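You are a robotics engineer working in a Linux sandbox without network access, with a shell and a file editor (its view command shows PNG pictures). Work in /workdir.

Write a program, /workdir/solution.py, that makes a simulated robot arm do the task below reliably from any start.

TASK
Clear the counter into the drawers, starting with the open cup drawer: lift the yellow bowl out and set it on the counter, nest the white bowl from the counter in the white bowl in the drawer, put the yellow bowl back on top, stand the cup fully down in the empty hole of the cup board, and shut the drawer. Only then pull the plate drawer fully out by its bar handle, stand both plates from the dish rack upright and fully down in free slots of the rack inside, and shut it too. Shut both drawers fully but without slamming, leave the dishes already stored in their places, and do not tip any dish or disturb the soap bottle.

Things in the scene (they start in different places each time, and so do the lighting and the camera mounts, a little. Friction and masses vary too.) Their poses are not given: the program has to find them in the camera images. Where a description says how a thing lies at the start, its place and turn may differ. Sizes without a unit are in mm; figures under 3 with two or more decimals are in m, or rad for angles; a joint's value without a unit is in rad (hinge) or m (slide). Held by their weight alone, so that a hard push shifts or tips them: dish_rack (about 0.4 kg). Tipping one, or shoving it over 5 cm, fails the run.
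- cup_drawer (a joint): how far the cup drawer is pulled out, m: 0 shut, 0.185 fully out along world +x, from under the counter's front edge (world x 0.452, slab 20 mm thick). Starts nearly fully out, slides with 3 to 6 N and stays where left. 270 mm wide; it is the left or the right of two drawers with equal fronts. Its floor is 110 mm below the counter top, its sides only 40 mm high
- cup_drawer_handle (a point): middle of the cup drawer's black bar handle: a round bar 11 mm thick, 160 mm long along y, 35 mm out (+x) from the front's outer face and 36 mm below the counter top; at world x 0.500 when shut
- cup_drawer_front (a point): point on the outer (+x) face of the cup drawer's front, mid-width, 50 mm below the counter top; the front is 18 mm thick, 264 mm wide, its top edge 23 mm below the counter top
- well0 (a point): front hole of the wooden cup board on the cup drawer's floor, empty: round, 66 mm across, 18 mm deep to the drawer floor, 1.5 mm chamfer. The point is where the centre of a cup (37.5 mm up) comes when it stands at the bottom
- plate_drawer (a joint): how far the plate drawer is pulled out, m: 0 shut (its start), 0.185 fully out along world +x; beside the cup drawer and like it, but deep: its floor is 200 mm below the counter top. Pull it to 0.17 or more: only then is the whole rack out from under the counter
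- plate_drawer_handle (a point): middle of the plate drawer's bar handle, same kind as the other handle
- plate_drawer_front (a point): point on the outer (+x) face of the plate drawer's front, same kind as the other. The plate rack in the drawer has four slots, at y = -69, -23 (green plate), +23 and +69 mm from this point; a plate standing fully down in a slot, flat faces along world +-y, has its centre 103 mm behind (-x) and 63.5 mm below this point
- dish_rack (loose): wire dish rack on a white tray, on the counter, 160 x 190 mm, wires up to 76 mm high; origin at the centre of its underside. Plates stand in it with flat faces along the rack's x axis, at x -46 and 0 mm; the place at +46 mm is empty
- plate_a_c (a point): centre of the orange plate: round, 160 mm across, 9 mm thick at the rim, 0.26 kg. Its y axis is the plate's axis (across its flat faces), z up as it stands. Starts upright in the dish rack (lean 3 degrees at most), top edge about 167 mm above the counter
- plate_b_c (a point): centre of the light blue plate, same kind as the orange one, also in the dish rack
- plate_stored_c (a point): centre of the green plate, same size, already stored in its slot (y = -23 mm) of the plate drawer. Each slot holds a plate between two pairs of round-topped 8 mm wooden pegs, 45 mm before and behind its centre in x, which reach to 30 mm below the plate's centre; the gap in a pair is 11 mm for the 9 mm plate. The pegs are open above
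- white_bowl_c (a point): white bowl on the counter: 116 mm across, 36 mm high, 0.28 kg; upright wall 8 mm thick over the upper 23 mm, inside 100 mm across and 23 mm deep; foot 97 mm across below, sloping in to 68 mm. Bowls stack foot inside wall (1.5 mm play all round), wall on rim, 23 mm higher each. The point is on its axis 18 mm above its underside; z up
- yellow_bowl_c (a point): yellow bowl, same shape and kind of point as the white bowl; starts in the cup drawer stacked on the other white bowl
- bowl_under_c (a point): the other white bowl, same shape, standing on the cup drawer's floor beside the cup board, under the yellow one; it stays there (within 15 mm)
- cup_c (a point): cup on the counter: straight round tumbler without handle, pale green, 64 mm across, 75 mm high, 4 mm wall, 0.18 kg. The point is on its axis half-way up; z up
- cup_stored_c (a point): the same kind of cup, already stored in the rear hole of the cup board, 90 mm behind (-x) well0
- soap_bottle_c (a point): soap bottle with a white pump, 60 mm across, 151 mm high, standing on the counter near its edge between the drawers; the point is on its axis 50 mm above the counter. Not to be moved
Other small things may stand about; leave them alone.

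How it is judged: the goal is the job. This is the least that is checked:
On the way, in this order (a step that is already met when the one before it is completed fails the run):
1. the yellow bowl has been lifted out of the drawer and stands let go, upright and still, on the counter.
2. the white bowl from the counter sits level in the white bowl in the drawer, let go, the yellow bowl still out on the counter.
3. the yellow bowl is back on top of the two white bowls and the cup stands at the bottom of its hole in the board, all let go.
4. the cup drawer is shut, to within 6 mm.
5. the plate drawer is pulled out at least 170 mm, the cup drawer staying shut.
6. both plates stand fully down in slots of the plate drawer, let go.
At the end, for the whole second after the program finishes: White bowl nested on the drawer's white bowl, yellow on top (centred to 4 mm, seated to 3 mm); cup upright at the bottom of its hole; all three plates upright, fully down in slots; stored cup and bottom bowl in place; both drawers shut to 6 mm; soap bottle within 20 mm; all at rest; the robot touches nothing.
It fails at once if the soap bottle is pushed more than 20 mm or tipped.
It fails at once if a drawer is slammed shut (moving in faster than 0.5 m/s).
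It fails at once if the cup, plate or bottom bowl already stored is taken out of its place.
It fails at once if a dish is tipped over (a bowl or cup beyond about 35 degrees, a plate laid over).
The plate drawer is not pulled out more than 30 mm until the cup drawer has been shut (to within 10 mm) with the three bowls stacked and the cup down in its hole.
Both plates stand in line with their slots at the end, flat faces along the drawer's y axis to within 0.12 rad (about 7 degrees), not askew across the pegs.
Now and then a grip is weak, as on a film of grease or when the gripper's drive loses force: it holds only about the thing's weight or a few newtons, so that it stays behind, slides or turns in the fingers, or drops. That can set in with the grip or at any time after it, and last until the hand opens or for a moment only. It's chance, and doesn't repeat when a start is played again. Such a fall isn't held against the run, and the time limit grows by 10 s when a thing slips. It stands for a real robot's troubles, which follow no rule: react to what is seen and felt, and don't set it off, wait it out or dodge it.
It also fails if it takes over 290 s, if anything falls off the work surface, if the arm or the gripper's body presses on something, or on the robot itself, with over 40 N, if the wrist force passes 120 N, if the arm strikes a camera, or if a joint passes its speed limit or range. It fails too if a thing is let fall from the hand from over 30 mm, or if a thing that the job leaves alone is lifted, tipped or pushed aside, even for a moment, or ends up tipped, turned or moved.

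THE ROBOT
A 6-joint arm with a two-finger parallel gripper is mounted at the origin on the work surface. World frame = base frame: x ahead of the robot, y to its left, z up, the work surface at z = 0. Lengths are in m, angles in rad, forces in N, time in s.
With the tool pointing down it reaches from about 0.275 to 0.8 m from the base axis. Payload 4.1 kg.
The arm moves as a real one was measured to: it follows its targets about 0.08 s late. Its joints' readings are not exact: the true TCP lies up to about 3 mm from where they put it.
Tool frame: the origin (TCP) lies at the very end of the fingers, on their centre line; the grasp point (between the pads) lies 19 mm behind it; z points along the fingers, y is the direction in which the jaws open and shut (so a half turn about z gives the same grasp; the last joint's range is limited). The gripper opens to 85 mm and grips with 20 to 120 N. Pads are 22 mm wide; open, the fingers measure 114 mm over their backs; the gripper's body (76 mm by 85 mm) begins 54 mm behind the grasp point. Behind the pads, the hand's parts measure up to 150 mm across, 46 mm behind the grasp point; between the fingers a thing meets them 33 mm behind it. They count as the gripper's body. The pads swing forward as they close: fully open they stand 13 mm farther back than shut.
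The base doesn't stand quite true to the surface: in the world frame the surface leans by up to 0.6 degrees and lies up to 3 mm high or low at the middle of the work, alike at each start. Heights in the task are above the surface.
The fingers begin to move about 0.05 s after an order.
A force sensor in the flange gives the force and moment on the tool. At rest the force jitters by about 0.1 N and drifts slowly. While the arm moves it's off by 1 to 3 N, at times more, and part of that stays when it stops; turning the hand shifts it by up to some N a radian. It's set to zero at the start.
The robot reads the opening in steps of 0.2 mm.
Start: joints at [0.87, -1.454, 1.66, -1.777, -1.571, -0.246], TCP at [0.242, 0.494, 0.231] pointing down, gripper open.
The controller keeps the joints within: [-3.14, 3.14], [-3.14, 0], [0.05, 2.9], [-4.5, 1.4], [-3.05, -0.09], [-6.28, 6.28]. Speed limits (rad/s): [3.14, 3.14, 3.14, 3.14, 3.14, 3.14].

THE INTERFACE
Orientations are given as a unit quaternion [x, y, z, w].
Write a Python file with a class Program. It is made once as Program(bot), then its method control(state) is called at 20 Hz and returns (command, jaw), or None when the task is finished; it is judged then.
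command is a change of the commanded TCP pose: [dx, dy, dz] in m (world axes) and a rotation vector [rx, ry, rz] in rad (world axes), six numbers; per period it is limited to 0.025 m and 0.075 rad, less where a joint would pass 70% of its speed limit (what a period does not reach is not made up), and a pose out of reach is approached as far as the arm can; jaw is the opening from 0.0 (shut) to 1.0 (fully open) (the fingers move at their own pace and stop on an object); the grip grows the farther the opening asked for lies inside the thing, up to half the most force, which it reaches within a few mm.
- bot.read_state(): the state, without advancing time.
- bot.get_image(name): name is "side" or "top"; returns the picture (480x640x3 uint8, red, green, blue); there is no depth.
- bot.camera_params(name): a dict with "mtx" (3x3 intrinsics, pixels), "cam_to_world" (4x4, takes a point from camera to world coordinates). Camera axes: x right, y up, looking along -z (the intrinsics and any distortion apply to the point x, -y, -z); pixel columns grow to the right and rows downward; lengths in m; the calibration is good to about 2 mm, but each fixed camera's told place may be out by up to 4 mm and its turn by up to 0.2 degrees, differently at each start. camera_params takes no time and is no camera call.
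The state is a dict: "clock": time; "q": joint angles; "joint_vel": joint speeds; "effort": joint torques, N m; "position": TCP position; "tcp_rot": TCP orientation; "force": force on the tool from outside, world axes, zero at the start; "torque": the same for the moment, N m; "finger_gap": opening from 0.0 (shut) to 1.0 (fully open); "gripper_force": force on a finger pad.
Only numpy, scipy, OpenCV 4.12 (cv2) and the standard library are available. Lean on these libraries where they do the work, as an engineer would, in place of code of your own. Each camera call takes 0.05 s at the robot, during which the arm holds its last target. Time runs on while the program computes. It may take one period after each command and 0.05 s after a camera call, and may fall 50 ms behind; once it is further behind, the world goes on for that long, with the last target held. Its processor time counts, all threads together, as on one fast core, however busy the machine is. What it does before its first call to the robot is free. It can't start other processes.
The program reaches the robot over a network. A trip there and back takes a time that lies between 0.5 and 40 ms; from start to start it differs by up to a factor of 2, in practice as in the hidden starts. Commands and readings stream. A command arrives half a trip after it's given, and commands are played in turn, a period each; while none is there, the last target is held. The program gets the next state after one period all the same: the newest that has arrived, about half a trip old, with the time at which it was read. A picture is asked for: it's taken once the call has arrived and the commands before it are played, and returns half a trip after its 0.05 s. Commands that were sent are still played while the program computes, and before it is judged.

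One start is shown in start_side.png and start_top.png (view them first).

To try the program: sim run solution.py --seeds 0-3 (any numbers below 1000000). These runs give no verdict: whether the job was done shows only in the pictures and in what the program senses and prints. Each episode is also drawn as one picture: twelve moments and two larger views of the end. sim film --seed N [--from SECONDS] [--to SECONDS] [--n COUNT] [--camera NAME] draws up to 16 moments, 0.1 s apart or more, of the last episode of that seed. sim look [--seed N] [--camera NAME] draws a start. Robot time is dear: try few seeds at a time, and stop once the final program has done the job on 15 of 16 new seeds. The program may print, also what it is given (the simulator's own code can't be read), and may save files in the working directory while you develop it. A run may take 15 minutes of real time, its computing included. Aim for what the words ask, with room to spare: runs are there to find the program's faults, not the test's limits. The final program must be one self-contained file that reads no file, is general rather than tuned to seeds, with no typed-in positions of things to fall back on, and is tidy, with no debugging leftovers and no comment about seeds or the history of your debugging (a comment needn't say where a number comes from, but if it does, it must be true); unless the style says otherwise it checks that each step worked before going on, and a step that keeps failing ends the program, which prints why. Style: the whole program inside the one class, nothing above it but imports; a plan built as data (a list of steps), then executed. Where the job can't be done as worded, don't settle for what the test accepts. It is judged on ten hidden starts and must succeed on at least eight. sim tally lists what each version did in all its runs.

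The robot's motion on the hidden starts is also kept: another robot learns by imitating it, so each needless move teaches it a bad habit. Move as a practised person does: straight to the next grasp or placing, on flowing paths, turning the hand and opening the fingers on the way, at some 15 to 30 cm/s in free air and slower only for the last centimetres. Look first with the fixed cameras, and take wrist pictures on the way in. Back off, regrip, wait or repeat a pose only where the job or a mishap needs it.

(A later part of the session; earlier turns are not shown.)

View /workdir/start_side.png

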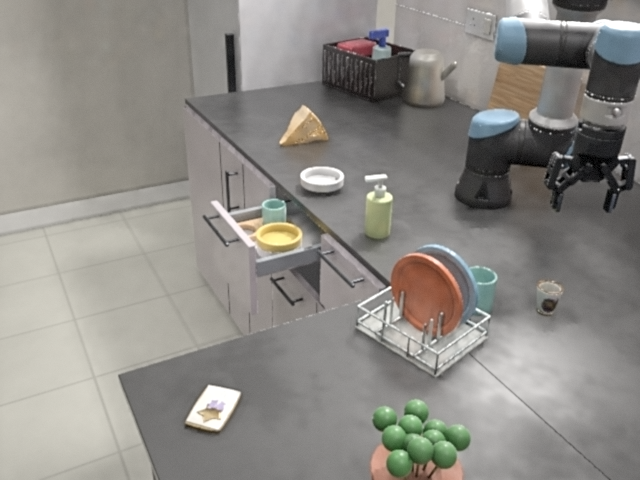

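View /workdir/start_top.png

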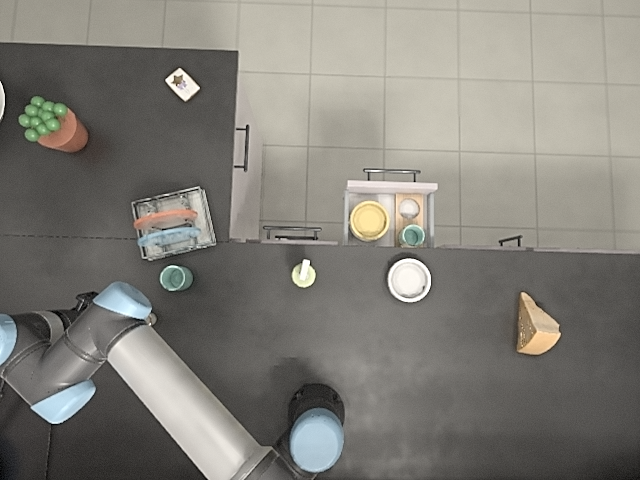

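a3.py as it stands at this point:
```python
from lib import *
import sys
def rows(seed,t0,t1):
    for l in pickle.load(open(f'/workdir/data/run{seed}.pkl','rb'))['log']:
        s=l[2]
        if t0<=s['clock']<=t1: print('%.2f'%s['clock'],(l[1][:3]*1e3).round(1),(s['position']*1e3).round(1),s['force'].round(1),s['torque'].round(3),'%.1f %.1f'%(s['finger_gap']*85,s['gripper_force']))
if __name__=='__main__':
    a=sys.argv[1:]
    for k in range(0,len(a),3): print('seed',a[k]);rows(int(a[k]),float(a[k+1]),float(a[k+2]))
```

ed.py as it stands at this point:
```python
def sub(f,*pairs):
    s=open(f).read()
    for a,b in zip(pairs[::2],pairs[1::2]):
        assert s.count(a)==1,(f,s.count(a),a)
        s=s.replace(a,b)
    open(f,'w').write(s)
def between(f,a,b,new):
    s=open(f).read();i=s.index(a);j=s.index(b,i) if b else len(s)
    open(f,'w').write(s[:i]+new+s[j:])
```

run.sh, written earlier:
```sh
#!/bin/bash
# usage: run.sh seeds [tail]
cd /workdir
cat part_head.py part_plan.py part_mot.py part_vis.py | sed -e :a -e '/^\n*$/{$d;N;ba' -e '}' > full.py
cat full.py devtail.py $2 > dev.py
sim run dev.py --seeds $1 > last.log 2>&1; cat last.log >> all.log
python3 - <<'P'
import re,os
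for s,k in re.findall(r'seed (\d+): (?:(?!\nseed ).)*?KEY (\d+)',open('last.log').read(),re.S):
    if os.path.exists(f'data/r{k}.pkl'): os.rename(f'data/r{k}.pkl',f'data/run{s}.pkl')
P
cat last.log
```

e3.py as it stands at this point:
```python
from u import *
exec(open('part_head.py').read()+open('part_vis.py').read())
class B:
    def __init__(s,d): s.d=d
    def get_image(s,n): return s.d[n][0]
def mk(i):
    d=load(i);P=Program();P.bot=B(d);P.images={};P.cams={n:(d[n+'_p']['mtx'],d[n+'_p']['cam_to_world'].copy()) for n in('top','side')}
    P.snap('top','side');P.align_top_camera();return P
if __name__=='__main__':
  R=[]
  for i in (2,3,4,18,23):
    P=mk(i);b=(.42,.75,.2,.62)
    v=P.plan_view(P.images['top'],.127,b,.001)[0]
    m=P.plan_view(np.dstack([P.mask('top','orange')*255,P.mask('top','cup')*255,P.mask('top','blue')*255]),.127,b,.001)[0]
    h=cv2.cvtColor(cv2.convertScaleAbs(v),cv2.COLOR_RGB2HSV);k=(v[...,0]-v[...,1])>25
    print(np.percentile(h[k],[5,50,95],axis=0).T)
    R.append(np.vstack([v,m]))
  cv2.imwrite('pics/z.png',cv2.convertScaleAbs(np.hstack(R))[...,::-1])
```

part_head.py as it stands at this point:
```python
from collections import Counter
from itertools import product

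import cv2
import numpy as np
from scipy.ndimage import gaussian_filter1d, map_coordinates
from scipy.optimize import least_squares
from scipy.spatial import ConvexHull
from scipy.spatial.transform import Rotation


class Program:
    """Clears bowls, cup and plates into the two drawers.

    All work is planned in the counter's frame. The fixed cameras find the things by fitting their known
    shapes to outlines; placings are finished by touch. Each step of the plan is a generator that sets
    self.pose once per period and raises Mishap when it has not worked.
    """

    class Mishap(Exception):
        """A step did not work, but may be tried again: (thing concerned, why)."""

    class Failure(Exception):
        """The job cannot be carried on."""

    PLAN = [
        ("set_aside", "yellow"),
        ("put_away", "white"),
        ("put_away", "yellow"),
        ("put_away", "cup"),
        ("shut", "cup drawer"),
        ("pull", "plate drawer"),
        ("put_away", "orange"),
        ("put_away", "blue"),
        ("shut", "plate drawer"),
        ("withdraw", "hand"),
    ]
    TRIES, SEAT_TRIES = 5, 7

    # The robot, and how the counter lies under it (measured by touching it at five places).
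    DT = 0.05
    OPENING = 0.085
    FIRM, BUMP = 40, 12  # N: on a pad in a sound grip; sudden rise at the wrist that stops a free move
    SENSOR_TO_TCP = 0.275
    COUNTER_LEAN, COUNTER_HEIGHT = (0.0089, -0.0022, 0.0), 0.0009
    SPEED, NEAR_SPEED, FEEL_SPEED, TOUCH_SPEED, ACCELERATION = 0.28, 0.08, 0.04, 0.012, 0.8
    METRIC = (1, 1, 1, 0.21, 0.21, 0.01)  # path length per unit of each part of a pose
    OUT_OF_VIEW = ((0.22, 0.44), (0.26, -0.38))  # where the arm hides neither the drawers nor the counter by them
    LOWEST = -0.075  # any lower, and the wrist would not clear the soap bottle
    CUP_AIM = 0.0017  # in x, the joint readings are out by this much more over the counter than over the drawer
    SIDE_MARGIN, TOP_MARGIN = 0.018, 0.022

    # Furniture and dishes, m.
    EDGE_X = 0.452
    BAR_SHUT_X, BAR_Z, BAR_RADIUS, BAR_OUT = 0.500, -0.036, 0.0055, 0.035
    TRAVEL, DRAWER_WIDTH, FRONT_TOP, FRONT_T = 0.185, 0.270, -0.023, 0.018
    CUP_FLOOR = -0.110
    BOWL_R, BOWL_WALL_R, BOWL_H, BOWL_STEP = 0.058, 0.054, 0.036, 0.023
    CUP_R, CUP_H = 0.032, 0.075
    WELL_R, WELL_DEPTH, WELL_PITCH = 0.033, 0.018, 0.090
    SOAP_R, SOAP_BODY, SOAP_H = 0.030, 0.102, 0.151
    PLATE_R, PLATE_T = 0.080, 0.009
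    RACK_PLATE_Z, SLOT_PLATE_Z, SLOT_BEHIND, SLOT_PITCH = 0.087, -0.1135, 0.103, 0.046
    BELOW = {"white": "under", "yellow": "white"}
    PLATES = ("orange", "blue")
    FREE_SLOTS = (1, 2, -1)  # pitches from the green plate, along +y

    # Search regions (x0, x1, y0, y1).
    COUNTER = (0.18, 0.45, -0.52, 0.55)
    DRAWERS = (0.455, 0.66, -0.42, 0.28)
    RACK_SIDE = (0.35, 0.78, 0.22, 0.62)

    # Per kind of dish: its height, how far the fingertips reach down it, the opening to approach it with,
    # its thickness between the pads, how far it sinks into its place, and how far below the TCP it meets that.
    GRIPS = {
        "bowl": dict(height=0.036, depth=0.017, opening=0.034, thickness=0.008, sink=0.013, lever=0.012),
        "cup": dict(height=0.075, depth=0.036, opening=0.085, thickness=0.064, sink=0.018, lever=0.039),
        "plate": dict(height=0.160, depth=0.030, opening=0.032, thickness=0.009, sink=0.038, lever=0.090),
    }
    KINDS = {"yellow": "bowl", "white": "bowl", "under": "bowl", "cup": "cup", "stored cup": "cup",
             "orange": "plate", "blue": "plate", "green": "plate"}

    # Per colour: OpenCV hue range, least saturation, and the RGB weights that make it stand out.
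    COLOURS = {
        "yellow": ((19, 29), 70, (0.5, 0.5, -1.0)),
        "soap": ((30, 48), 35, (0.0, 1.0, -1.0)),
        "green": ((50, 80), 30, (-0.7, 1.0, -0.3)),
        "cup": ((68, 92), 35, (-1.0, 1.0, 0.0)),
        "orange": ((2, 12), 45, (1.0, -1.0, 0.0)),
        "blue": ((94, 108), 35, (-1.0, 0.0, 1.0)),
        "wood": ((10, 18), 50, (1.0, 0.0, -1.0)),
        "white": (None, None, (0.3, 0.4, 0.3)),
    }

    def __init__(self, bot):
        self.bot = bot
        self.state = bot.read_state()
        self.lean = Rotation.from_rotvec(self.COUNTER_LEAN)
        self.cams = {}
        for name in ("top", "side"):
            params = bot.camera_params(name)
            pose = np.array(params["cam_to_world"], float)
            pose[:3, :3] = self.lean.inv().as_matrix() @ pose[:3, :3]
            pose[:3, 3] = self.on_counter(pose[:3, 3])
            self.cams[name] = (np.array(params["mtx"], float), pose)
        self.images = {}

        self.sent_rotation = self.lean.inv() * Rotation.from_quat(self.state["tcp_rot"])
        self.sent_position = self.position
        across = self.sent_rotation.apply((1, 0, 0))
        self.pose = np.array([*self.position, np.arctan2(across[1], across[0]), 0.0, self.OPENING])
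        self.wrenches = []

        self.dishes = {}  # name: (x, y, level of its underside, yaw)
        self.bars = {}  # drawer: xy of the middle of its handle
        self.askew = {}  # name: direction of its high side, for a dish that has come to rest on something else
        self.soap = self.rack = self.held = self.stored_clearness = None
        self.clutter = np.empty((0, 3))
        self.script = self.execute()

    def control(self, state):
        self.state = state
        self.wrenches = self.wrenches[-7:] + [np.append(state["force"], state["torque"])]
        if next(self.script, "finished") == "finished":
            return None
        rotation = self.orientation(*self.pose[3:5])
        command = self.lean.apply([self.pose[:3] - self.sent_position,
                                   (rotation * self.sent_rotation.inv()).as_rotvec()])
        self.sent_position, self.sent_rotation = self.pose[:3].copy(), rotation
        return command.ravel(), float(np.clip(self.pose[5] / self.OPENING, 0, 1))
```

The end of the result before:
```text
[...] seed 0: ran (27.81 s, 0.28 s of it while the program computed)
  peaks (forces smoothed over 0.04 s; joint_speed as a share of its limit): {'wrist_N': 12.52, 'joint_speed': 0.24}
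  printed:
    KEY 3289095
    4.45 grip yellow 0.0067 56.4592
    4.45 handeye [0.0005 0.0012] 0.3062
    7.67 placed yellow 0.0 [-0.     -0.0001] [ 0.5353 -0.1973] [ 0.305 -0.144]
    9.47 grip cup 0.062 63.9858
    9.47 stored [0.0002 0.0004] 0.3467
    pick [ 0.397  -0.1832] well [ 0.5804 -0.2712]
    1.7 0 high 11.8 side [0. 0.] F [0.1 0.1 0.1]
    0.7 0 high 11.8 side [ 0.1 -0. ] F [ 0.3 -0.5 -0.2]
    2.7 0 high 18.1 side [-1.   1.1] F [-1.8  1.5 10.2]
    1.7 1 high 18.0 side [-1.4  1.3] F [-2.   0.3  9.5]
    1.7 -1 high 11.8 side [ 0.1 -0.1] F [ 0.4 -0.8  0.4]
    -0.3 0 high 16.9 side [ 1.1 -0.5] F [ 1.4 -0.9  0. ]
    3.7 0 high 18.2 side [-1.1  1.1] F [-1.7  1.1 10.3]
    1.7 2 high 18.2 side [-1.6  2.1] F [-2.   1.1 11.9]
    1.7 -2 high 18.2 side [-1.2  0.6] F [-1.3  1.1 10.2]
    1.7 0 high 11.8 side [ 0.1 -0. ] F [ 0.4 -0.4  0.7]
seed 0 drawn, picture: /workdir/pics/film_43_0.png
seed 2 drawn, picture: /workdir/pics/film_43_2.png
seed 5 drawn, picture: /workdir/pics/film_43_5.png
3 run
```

```bash
cd /workdir; python3 a3.py 2 6.3 7.1; python3 - <<'E'
from ed import *
sub('part_head.py','CUP_AIM = 0.0017','CUP_AIM = 0.0012','    BOWL_R, BOWL_WALL_R, BOWL_H, BOWL_STEP = 0.058, 0.054, 0.036, 0.023\n','''    BOWL_R, BOWL_H, BOWL_STEP = 0.058, 0.036, 0.023
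    BOWL_WALL_R = 0.0534  # from the axis to midway between flat pads that pinch the curved wall
''')
E
time ./run.sh 9-16 | grep -v -E 'stored|stack|slide|grip [a-z ]* 0.0[0-9]* [56]'
```

```text
seed 2
6.33 [ 320. -159.   37.] [ 320.1 -159.4   44.5] [-1.  -0.8 -3.2] [-0.16   0.042 -0.002] 6.8 59.3
6.38 [ 320. -159.   35.] [ 320.  -159.3   41.5] [-1.5 -0.8 -3.2] [-0.164 -0.011 -0.016] 6.8 59.3
6.43 [ 320. -159.   33.] [ 319.9 -159.2   38.8] [-1.1 -1.  -3. ] [-0.173 -0.    -0.021] 6.8 59.3
6.48 [ 320. -159.   31.] [ 319.8 -159.2   36.4] [-1.4 -0.7 -2.8] [-0.158 -0.004 -0.021] 6.8 59.3
6.53 [ 320. -159.   29.] [ 319.8 -159.2   34.4] [-0.2 -1.4 -2.6] [-0.174  0.001 -0.019] 6.8 59.3
6.58 [ 320. -159.   27.] [ 319.8 -159.2   32.4] [-0.8 -1.2 -3.1] [-0.163 -0.006 -0.017] 6.8 59.3
6.63 [ 320.  -159.    25.4] [ 319.8 -159.2   30.4] [-1.8 -1.2 -2.7] [-0.162 -0.006 -0.018] 6.8 59.3
6.68 [ 320.  -159.    24.1] [ 319.8 -159.1   28.4] [-1.2 -0.9 -3.6] [-0.164 -0.011 -0.015] 6.8 59.3
6.73 [ 320.  -159.    23.1] [ 319.8 -159.1   26.6] [-0.4 -0.9 -3.3] [-0.166 -0.014 -0.006] 6.8 59.3
6.78 [ 320.  -159.    22.3] [ 319.8 -159.1   25.1] [-0.7 -1.2 -3.2] [-0.164  0.001 -0.012] 6.8 59.3
6.83 [ 320.  -159.    21.6] [ 319.8 -159.1   23.9] [-0.9 -1.3 -1. ] [-0.134  0.013 -0.011] 6.8 59.3
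6.88 [ 320. -159.   21.] [ 319.9 -159.1   23. ] [-0.6 -1.4  0.2] [-0.121  0.028  0.003] 6.8 59.3
6.93 [ 320.  -159.    21.8] [ 319.9 -159.2   22.3] [-2.8 -0.8  9.3] [0.165 0.525 0.016] 6.8 60.4
6.98 [ 320.  -159.    21.8] [ 320.1 -159.6   22. ] [-4.4 -1.5 14.6] [0.119 0.963 0.064] 6.8 61.1
7.03 [ 320.  -159.    21.8] [ 320.1 -159.5   21.9] [-1.6 -0.7  0.1] [-0.017  0.008 -0.022] 10.4 0.0
7.08 [ 320.  -159.    21.8] [ 320.  -159.2   21.9] [-1.6 -0.7  0.4] [ 0.001 -0.006 -0.02 ] 17.6 0.0
seed 9: ran (63.34 s, 0.32 s of it while the program computed)
  peaks (forces smoothed over 0.04 s; joint_speed as a share of its limit): {'wrist_N': 24.99, 'joint_speed': 0.31}
  printed:
    KEY 3220072
    3.64 handeye [0.0009 0.0011] 0.2651
    6.65 placed yellow 0.0001 [ 0.0001 -0.0001] [0.5328 0.0913] [0.29   0.1116]
    8.7 s, white: the grip is weak.
    9.9 s, white: the grip is weak.
    10.0 s, white: it slipped out of the hand.
    11.62 counter [0.3375 0.327 ] 0.629 []
    11.62 refound white [0.3375 0.327  0.     0.    ] {} None
    17.02 placed white -0.0007 [ 0.0002 -0.0001] [0.3375 0.2736] [0.533 0.09 ]
    22.28 placed yellow -0.0003 [-0. -0.] [0.2901 0.1115] [0.5341 0.09  ]
    29.99 placed cup 0.0 [ 0. -0.] [ 0.3547 -0.3694] [0.582  0.0182]
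    48.11 placed orange -0.0005 [ 0.0002 -0.0007] [0.5129 0.4346] [ 0.547  -0.1821]
    57.48 placed blue -0.0002 [-0.0002  0.0001] [0.4668 0.4329] [ 0.547  -0.1368]
    Done.
seed 10: ran (59.71 s, 0.33 s of it while the program computed)
  peaks (forces smoothed over 0.04 s; joint_speed as a share of its limit): {'wrist_N': 26.09, 'joint_speed': 0.33}
  printed:
    KEY 3495785
    3.66 handeye [-0.0004 -0.0011] 0.2466
    6.69 placed yellow 0.0001 [-0. -0.] [0.5337 0.088 ] [0.305  0.0966]
    13.57 placed white -0.0003 [-0.0001 -0.    ] [ 0.352  -0.3548] [0.5332 0.0891]
    18.75 placed yellow -0.0002 [-0. -0.] [0.305  0.0966] [0.5333 0.0891]
    24.88 stall 0.0172 [-0.0346  0.0124] [ 0.0719  0.8311 12.7863] [-0.0001  0.    ]
    26.48 placed cup -0.0001 [ 0.0018 -0.0006] [0.3466 0.2727] [0.5788 0.016 ]
    44.51 placed orange -0.0004 [ 0.0002 -0.0014] [0.4767 0.4263] [ 0.547  -0.1825]
    53.83 placed blue -0.0007 [-0.0002  0.0001] [0.4299 0.4363] [ 0.547  -0.1379]
    Done.
seed 11: ran (54.94 s, 0.31 s of it while the program computed)
  peaks (forces smoothed over 0.04 s; joint_speed as a share of its limit): {'wrist_N': 25.82, 'joint_speed': 0.43}
  printed:
    KEY 3209754
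    4.53 handeye [-0.0001 -0.0006] 0.2522
    7.09 placed yellow 0.0013 [ 0.     -0.0001] [ 0.536  -0.1973] [ 0.38   -0.2184]
    14.61 placed white -0.0008 [ 0.     -0.0001] [0.3769 0.334 ] [ 0.5355 -0.197 ]
    19.23 placed yellow -0.0002 [ 0.     -0.0001] [ 0.38   -0.2185] [ 0.5355 -0.1971]
    25.24 placed cup 0.0001 [ 0.0001 -0.0001] [ 0.392  -0.3734] [ 0.5807 -0.2693]
    41.46 placed orange -0.0001 [-0.0002  0.0014] [0.5226 0.353 ] [0.547 0.099]
    49.02 placed blue 0.0004 [-0.0002  0.    ] [0.5683 0.3557] [0.547  0.1465]
    Done.
seed 12: ran (56.09 s, 0.32 s of it while the program computed)
  peaks (forces smoothed over 0.04 s; joint_speed as a share of its limit): {'wrist_N': 25.92, 'joint_speed': 0.41}
  printed:
    KEY 3335214
    4.48 handeye [0.0002 0.0021] 0.2318
    7.40 placed yellow 0.0001 [ 0.     -0.0001] [ 0.5366 -0.1897] [ 0.32   -0.1884]
    14.16 placed white -0.0004 [-0.0002  0.0001] [0.3527 0.26  ] [ 0.5369 -0.191 ]
    19.23 placed yellow -0.0003 [-0.     -0.0001] [ 0.32   -0.1885] [ 0.5374 -0.191 ]
    25.24 placed cup 0.0003 [-0.0001  0.0001] [ 0.3517 -0.2948] [ 0.582 -0.265]
    41.46 placed orange 0.0017 [-0.0001  0.    ] [0.5344 0.4251] [0.547  0.1015]
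    44.9 s, blue: the grip is weak.
    50.17 placed blue 0.0005 [-0.0001  0.0003] [0.4889 0.4242] [0.547  0.1475]
    Done.
seed 13: ran (56.65 s, 0.29 s of it while the program computed)
  peaks (forces smoothed over 0.04 s; joint_speed as a share of its limit): {'wrist_N': 24.29, 'joint_speed': 0.33}
  printed:
    KEY 3472272
    3.67 handeye [0.001  0.0011] 0.2534
    6.48 placed yellow 0.0 [ 0.0001 -0.0001] [0.5369 0.0856] [0.35   0.1416]
    11.54 placed white 0.0018 [ 0.0003 -0.0001] [0.3481 0.3309] [0.5372 0.0845]
    16.45 placed yellow -0.0003 [ 0.     -0.0001] [0.3501 0.1415] [0.5389 0.0844]
    23.22 stall 0.0175 [ 0.0303 -0.0056] [-2.0705  0.521  10.456 ] [-0.0001  0.    ]
    24.87 placed cup 0.0003 [-0.0017  0.0004] [ 0.3304 -0.2802] [0.5829 0.0115]
    42.08 placed orange -0.0006 [0.0001 0.0005] [0.5368 0.347 ] [ 0.547  -0.1784]
    50.79 placed blue -0.0003 [-0.0002  0.0003] [0.5819 0.3586] [ 0.547  -0.1319]
    Done.
seed 14: ran (55.4 s, 0.28 s of it while the program computed)
  peaks (forces smoothed over 0.04 s; joint_speed as a share of its limit): {'wrist_N': 25.83, 'joint_speed': 0.4}
  printed:
    KEY 3443367
    4.47 handeye [0.0012 0.0031] 0.3293
    7.18 placed yellow 0.0001 [ 0.     -0.0001] [ 0.5357 -0.1951] [ 0.38   -0.2484]
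    12.71 placed white -0.0008 [ 0.     -0.0001] [ 0.3654 -0.4874] [ 0.5362 -0.1964]
    17.38 placed yellow -0.0003 [-0.     -0.0001] [ 0.38   -0.2485] [ 0.5376 -0.1965]
    25.89 placed cup -0.0001 [ 0.0001 -0.    ] [0.3365 0.2842] [ 0.5835 -0.2712]
    42.12 placed orange 0.0012 [ 0. -0.] [0.5253 0.3649] [0.547 0.105]
    49.48 placed blue 0.0013 [ 0.0002 -0.    ] [0.5699 0.3547] [0.547 0.151]
    Done.
seed 15: ran (55.21 s, 0.28 s of it while the program computed)
  peaks (forces smoothed over 0.04 s; joint_speed as a share of its limit): {'wrist_N': 25.83, 'joint_speed': 0.41}
  printed:
    KEY 3192289
    4.44 handeye [0.0007 0.0024] 0.2896
    7.11 placed yellow 0.0 [ 0.     -0.0001] [ 0.5351 -0.1902] [ 0.38   -0.2034]
    14.07 placed white -0.0007 [ 0.0001 -0.0002] [0.3182 0.2544] [ 0.535 -0.191]
    18.69 placed yellow -0.0002 [ 0.     -0.0001] [ 0.38   -0.2035] [ 0.5356 -0.1912]
    25.21 placed cup -0.0001 [-0.      0.0001] [ 0.3018 -0.3564] [ 0.583  -0.2669]
    41.92 placed orange 0.0001 [0.0002 0.0008] [0.5463 0.4676] [0.547  0.1038]
    49.29 placed blue 0.0006 [0. 0.] [0.5081 0.4416] [0.547  0.1507]
    Done.
seed 16: ran (57.93 s, 0.29 s of it while the program computed)
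  peaks (forces smoothed over 0.04 s; joint_speed as a share of its limit): {'wrist_N': 25.01, 'joint_speed': 0.3}
  printed:
    KEY 3252770
    3.67 handeye [ 0.0009 -0.0043] 0.196
    6.38 placed yellow 0.0001 [ 0.0001 -0.0001] [0.5333 0.0856] [0.38   0.1416]
    13.45 placed white -0.0003 [-0.0001 -0.    ] [ 0.3338 -0.3286] [0.5339 0.0864]
    15.5 s, yellow: the grip is weak.
    18.92 placed yellow -0.0002 [ 0.     -0.0001] [0.3801 0.1415] [0.5352 0.0863]
    25.78 placed cup -0.0002 [0.     0.0005] [0.3625 0.3156] [0.5826 0.0156]
    43.30 placed orange 0.0007 [ 0.0002 -0.    ] [0.5236 0.3562] [ 0.547  -0.1823]
    52.07 placed blue 0.0006 [0. 0.] [0.569  0.3529] [ 0.547  -0.1363]
    Done.
seed 9 drawn, picture: /workdir/pics/film_51_9.png
seed 10 drawn, picture: /workdir/pics/film_51_10.png
seed 11 drawn, picture: /workdir/pics/film_51_11.png
seed 12 drawn, picture: /workdir/pics/film_51_12.png
seed 13 drawn, picture: /workdir/pics/film_51_13.png
seed 14 drawn, picture: /workdir/pics/film_51_14.png
seed 15 drawn, picture: /workdir/pics/film_51_15.png
seed 16 drawn, picture: /workdir/pics/film_51_16.png
8 run

real	3m39.146s
user	0m0.051s
sys	0m0.022s
```

```bash
cd /workdir; python3 a3.py 9 8.5 10.2 16 15.3 16.3; sim film --seed 9 --from 8.4 --to 10.4 --n 12 --camera side; sim film --seed 13 --from 24 --to 54 --n 16 --camera top; ls -t pics | head -3
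```

View /workdir/pics/film_51_10.png

```text
seed 9
8.50 [325.  289.8  19. ] [325.1 289.7  23.3] [-2.7 -1.7  1.1] [0.02  0.101 0.107] 6.7 55.8
8.55 [325.  289.8  20.4] [325.1 289.7  23.3] [-1.6 -2.2  1. ] [ 0.028 -0.13   0.055] 6.7 55.6
8.67 [325.  289.8  23. ] [325.  289.7  23.3] [-1.9 -1.3 -1.2] [ 0.177 -0.052  0.046] 6.7 59.1
8.72 [325.  289.8  22.7] [324.8 289.6  23.9] [-1.8 -1.2 -2.4] [ 0.024 -0.076  0.019] 7.8 24.9
8.77 [325.  289.8  20.7] [324.8 289.5  25.5] [-2.1 -1.7 -1.4] [-0.1    0.005  0.049] 8.0 17.4
8.82 [325.  289.8  19. ] [325.  289.6  26.6] [-2.2 -2.  -0.9] [-0.109  0.033  0.071] 8.0 15.9
8.87 [325.  289.8  19. ] [325.  289.7  25.9] [-1.9 -2.6  0.4] [-0.139  0.056  0.057] 8.0 16.0
8.92 [325.  289.8  19. ] [325.  289.7  24.5] [-1.6 -1.5  0.9] [0.069 0.005 0.064] 8.1 15.7
8.97 [325.  289.8  19. ] [324.9 289.7  23.5] [-1.9 -1.6 -1.2] [ 0.002 -0.026  0.043] 11.7 0.0
9.02 [325.  289.8  19. ] [324.9 289.6  23.2] [-2.  -1.7 -0.7] [-0.011 -0.017  0.048] 18.9 0.0
9.07 [325.  289.8  19. ] [324.9 289.6  23.2] [-1.9 -1.9 -0.5] [-0.011 -0.018  0.042] 26.3 0.0
9.12 [325.  289.8  19. ] [324.9 289.6  23.2] [-1.9 -1.8 -0.4] [-0.009 -0.02   0.046] 33.1 0.0
9.17 [325.  289.8  19. ] [324.9 289.7  23.2] [-1.9 -1.8 -0.3] [-0.012 -0.02   0.052] 34.1 0.0
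9.22 [325.  289.8  19. ] [324.9 289.7  23.2] [-2.  -1.9 -0.4] [-0.011 -0.022  0.046] 30.5 0.0
9.27 [325.  289.8  19. ] [324.9 289.7  23.2] [-1.9 -1.9 -0.7] [-0.002 -0.019  0.052] 23.1 0.0
9.32 [325.  289.8  19. ] [324.9 289.7  23.2] [-1.8 -1.5 -0.4] [-0.005 -0.018  0.049] 15.7 0.0
9.37 [325.  289.8  19. ] [324.9 289.7  23.2] [-3.4  1.5  3.1] [0.296 0.257 0.038] 8.3 7.8
9.42 [325.  289.8  19. ] [325.1 289.7  23.3] [-2.3 -2.6  2.7] [-0.182  0.111  0.082] 6.7 56.0
9.47 [325.  289.8  20.4] [325.1 289.7  23.3] [-2.  -2.5  2.6] [-0.148  0.07   0.079] 6.7 55.9
9.52 [325.  289.8  23. ] [325.1 289.7  23.4] [-1.7 -1.8  0. ] [ 0.061 -0.097  0.05 ] 6.7 55.9
9.57 [325.1 289.7  28. ] [324.9 289.6  23.9] [-1.7 -1.8 -2.4] [ 0.092 -0.075  0.037] 6.7 59.6
9.62 [325.3 289.5  34.9] [324.7 289.4  25.6] [-2.5 -1.5 -4.9] [-0.235 -0.021  0.048] 6.7 60.2
9.67 [325.7 289.   43.8] [324.6 289.2  29. ] [-1.9 -2.  -5.3] [-0.181  0.002  0.056] 6.7 60.3
9.72 [327.  287.4  53.6] [324.7 289.1  34.5] [-2.5 -1.6 -5.5] [-0.157  0.001  0.054] 6.7 60.3
9.77 [329.3 284.7  61.1] [325.  288.6  42. ] [-2.5 -1.1 -4.4] [-0.127  0.056  0.051] 7.0 47.3
9.82 [332.7 280.6  66.5] [325.9 287.7  51. ] [-2.7 -1.6 -2.9] [-0.056  0.108  0.063] 7.0 43.1
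9.87 [332.7 280.6  57.1] [327.8 285.7  59.7] [-2.3 -1.9 -0.8] [0.006 0.11  0.063] 7.0 39.3
9.92 [332.7 280.6  54.7] [330.6 282.7  66.3] [-1.5 -3.3  2.6] [-0.341 -0.044  0.054] 7.0 32.3
9.97 [332.7 280.6  49.9] [332.9 281.1  65.8] [-0.8 -1.9  0.2] [-0.146 -0.211  0.041] 7.0 15.7
10.02 [332.6 280.6  51.3] [332.8 280.3  61.4] [-1.9 -2.  -1.1] [-0.051 -0.004  0.048] 0.7 0.0
10.07 [332.6 280.6  53.9] [332.7 280.1  57.3] [-1.9 -1.9 -1.5] [ 0.002 -0.045  0.048] 0.0 0.0
10.12 [332.6 280.6  58.8] [332.3 280.   55.4] [-2.2 -2.1 -1.6] [-0.009  0.01   0.056] 0.0 0.0
10.17 [332.6 280.7  65.6] [332.2 279.9  56.5] [-2.3 -1.6 -0.8] [-0.003 -0.016  0.051] 0.0 0.0
seed 16
15.30 [380.1 141.5  19. ] [380.2 141.4  22.1] [-2.7  1.5  2.4] [ 0.063  0.175 -0.091] 7.0 57.9
15.35 [380.1 141.5  20.4] [380.2 141.4  22.1] [-2.8  1.6  2.1] [ 0.081  0.114 -0.081] 7.0 57.9
15.47 [380.1 141.5  23. ] [380.1 141.4  22.1] [-2.8  1.1  0.4] [ 0.048  0.23  -0.083] 7.0 58.0
15.52 [380.1 141.5  22.7] [379.9 141.3  22.7] [-1.7  1.  -0.7] [ 0.063 -0.027 -0.104] 7.8 23.0
15.57 [380.1 141.5  20.7] [379.9 141.3  24.3] [-3.3  1.2 -0.4] [ 0.051  0.282 -0.036] 8.3 10.2
15.62 [380.1 141.5  19. ] [380.1 141.3  25.4] [-3.   1.1  0.4] [ 0.013  0.243 -0.054] 8.3 8.7
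15.67 [380.1 141.5  19. ] [380.2 141.3  24.8] [-3.1  1.4  2. ] [-0.009  0.29  -0.035] 8.3 8.5
15.72 [380.1 141.5  19. ] [380.1 141.4  23.2] [-3.1  1.4  0.7] [ 0.123  0.203 -0.058] 8.3 8.4
15.77 [380.1 141.5  19. ] [380.  141.4  22.3] [-2.8  1.3 -0.4] [ 0.047  0.126 -0.082] 11.8 0.0
15.82 [380.1 141.5  19. ] [380.  141.3  22. ] [-3.   1.6  0.2] [ 0.046  0.127 -0.09 ] 19.3 0.0
15.87 [380.1 141.5  19. ] [380.  141.3  22. ] [-3.   1.6  0.2] [ 0.049  0.131 -0.092] 26.7 0.0
15.92 [380.1 141.5  19. ] [380.  141.3  22. ] [-2.8  1.5  0.3] [ 0.04   0.132 -0.089] 33.3 0.0
15.97 [380.1 141.5  19. ] [380.  141.3  22. ] [-3.1  1.6 -0.1] [ 0.039  0.132 -0.089] 34.1 0.0
16.02 [380.1 141.5  19. ] [380.  141.3  22. ] [-3.   1.4  0.1] [ 0.038  0.139 -0.081] 30.5 0.0
16.07 [380.1 141.5  19. ] [380.  141.3  22. ] [-3.1  1.4 -0.1] [ 0.039  0.127 -0.085] 23.1 0.0
16.12 [380.1 141.5  19. ] [380.  141.3  22. ] [-3.1  1.5  0.1] [ 0.043  0.132 -0.083] 15.7 0.0
16.17 [380.1 141.5  19. ] [380.  141.4  22. ] [-3.9  5.3  3. ] [ 0.487  0.311 -0.082] 8.3 7.5
16.22 [380.1 141.5  19. ] [380.2 141.3  22.1] [-3.9  0.5  4.5] [-0.138  0.444 -0.051] 6.7 56.0
16.27 [380.1 141.5  20.4] [380.2 141.3  22.1] [-3.4  0.5  3.8] [-0.124  0.363 -0.047] 6.7 56.0
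picture: /workdir/pics/part_0_9.png
picture: /workdir/pics/part_1_13.png
part_1_13.png
part_0_9.png
film_51_16.png
```

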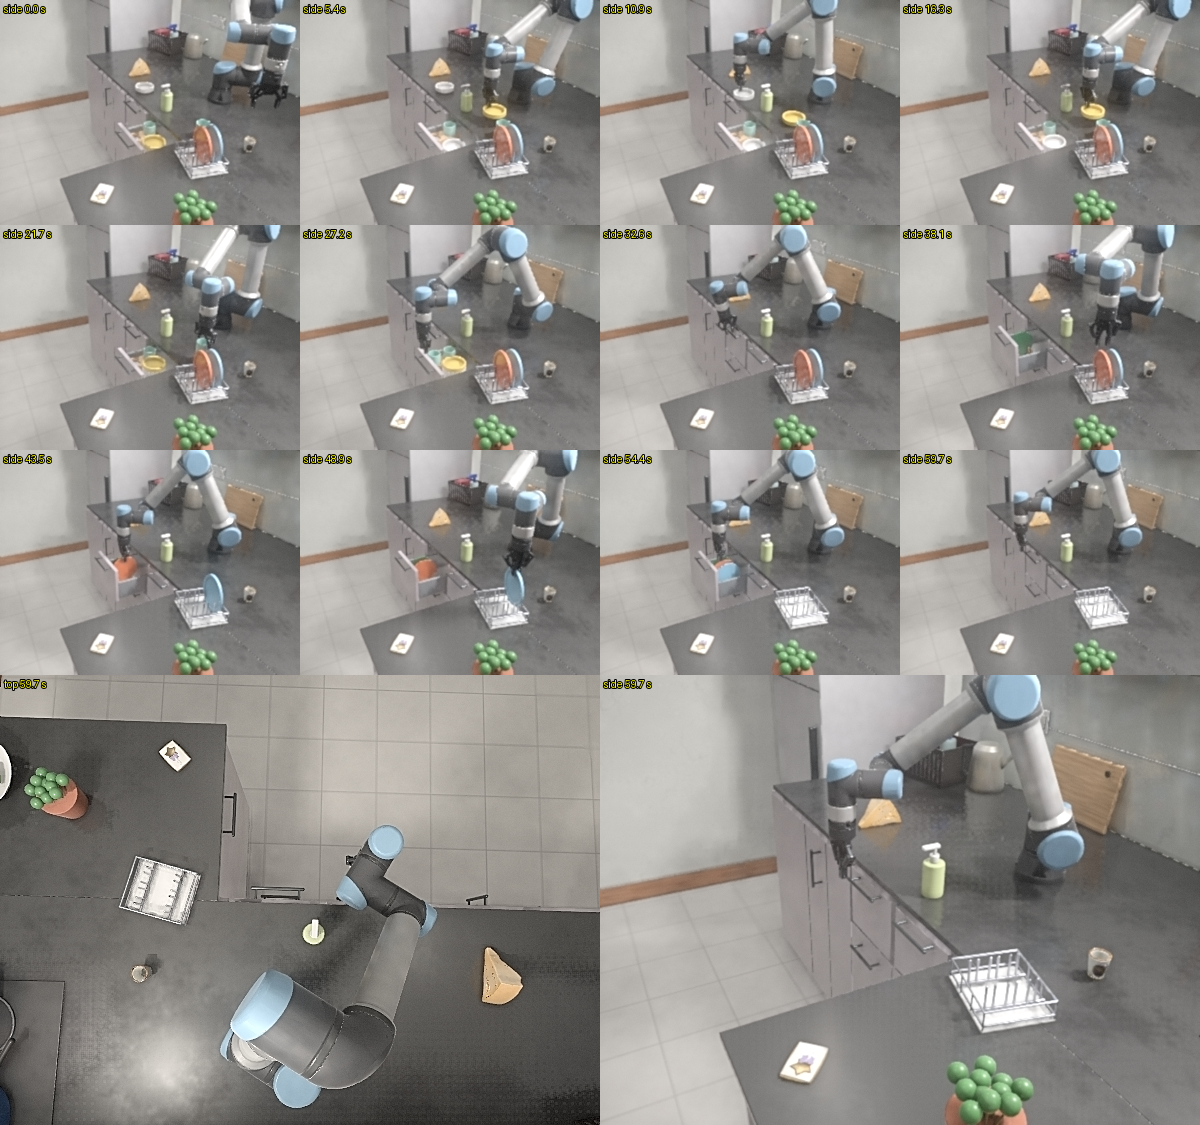

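View /workdir/pics/part_1_13.png

View /workdir/pics/part_0_9.png

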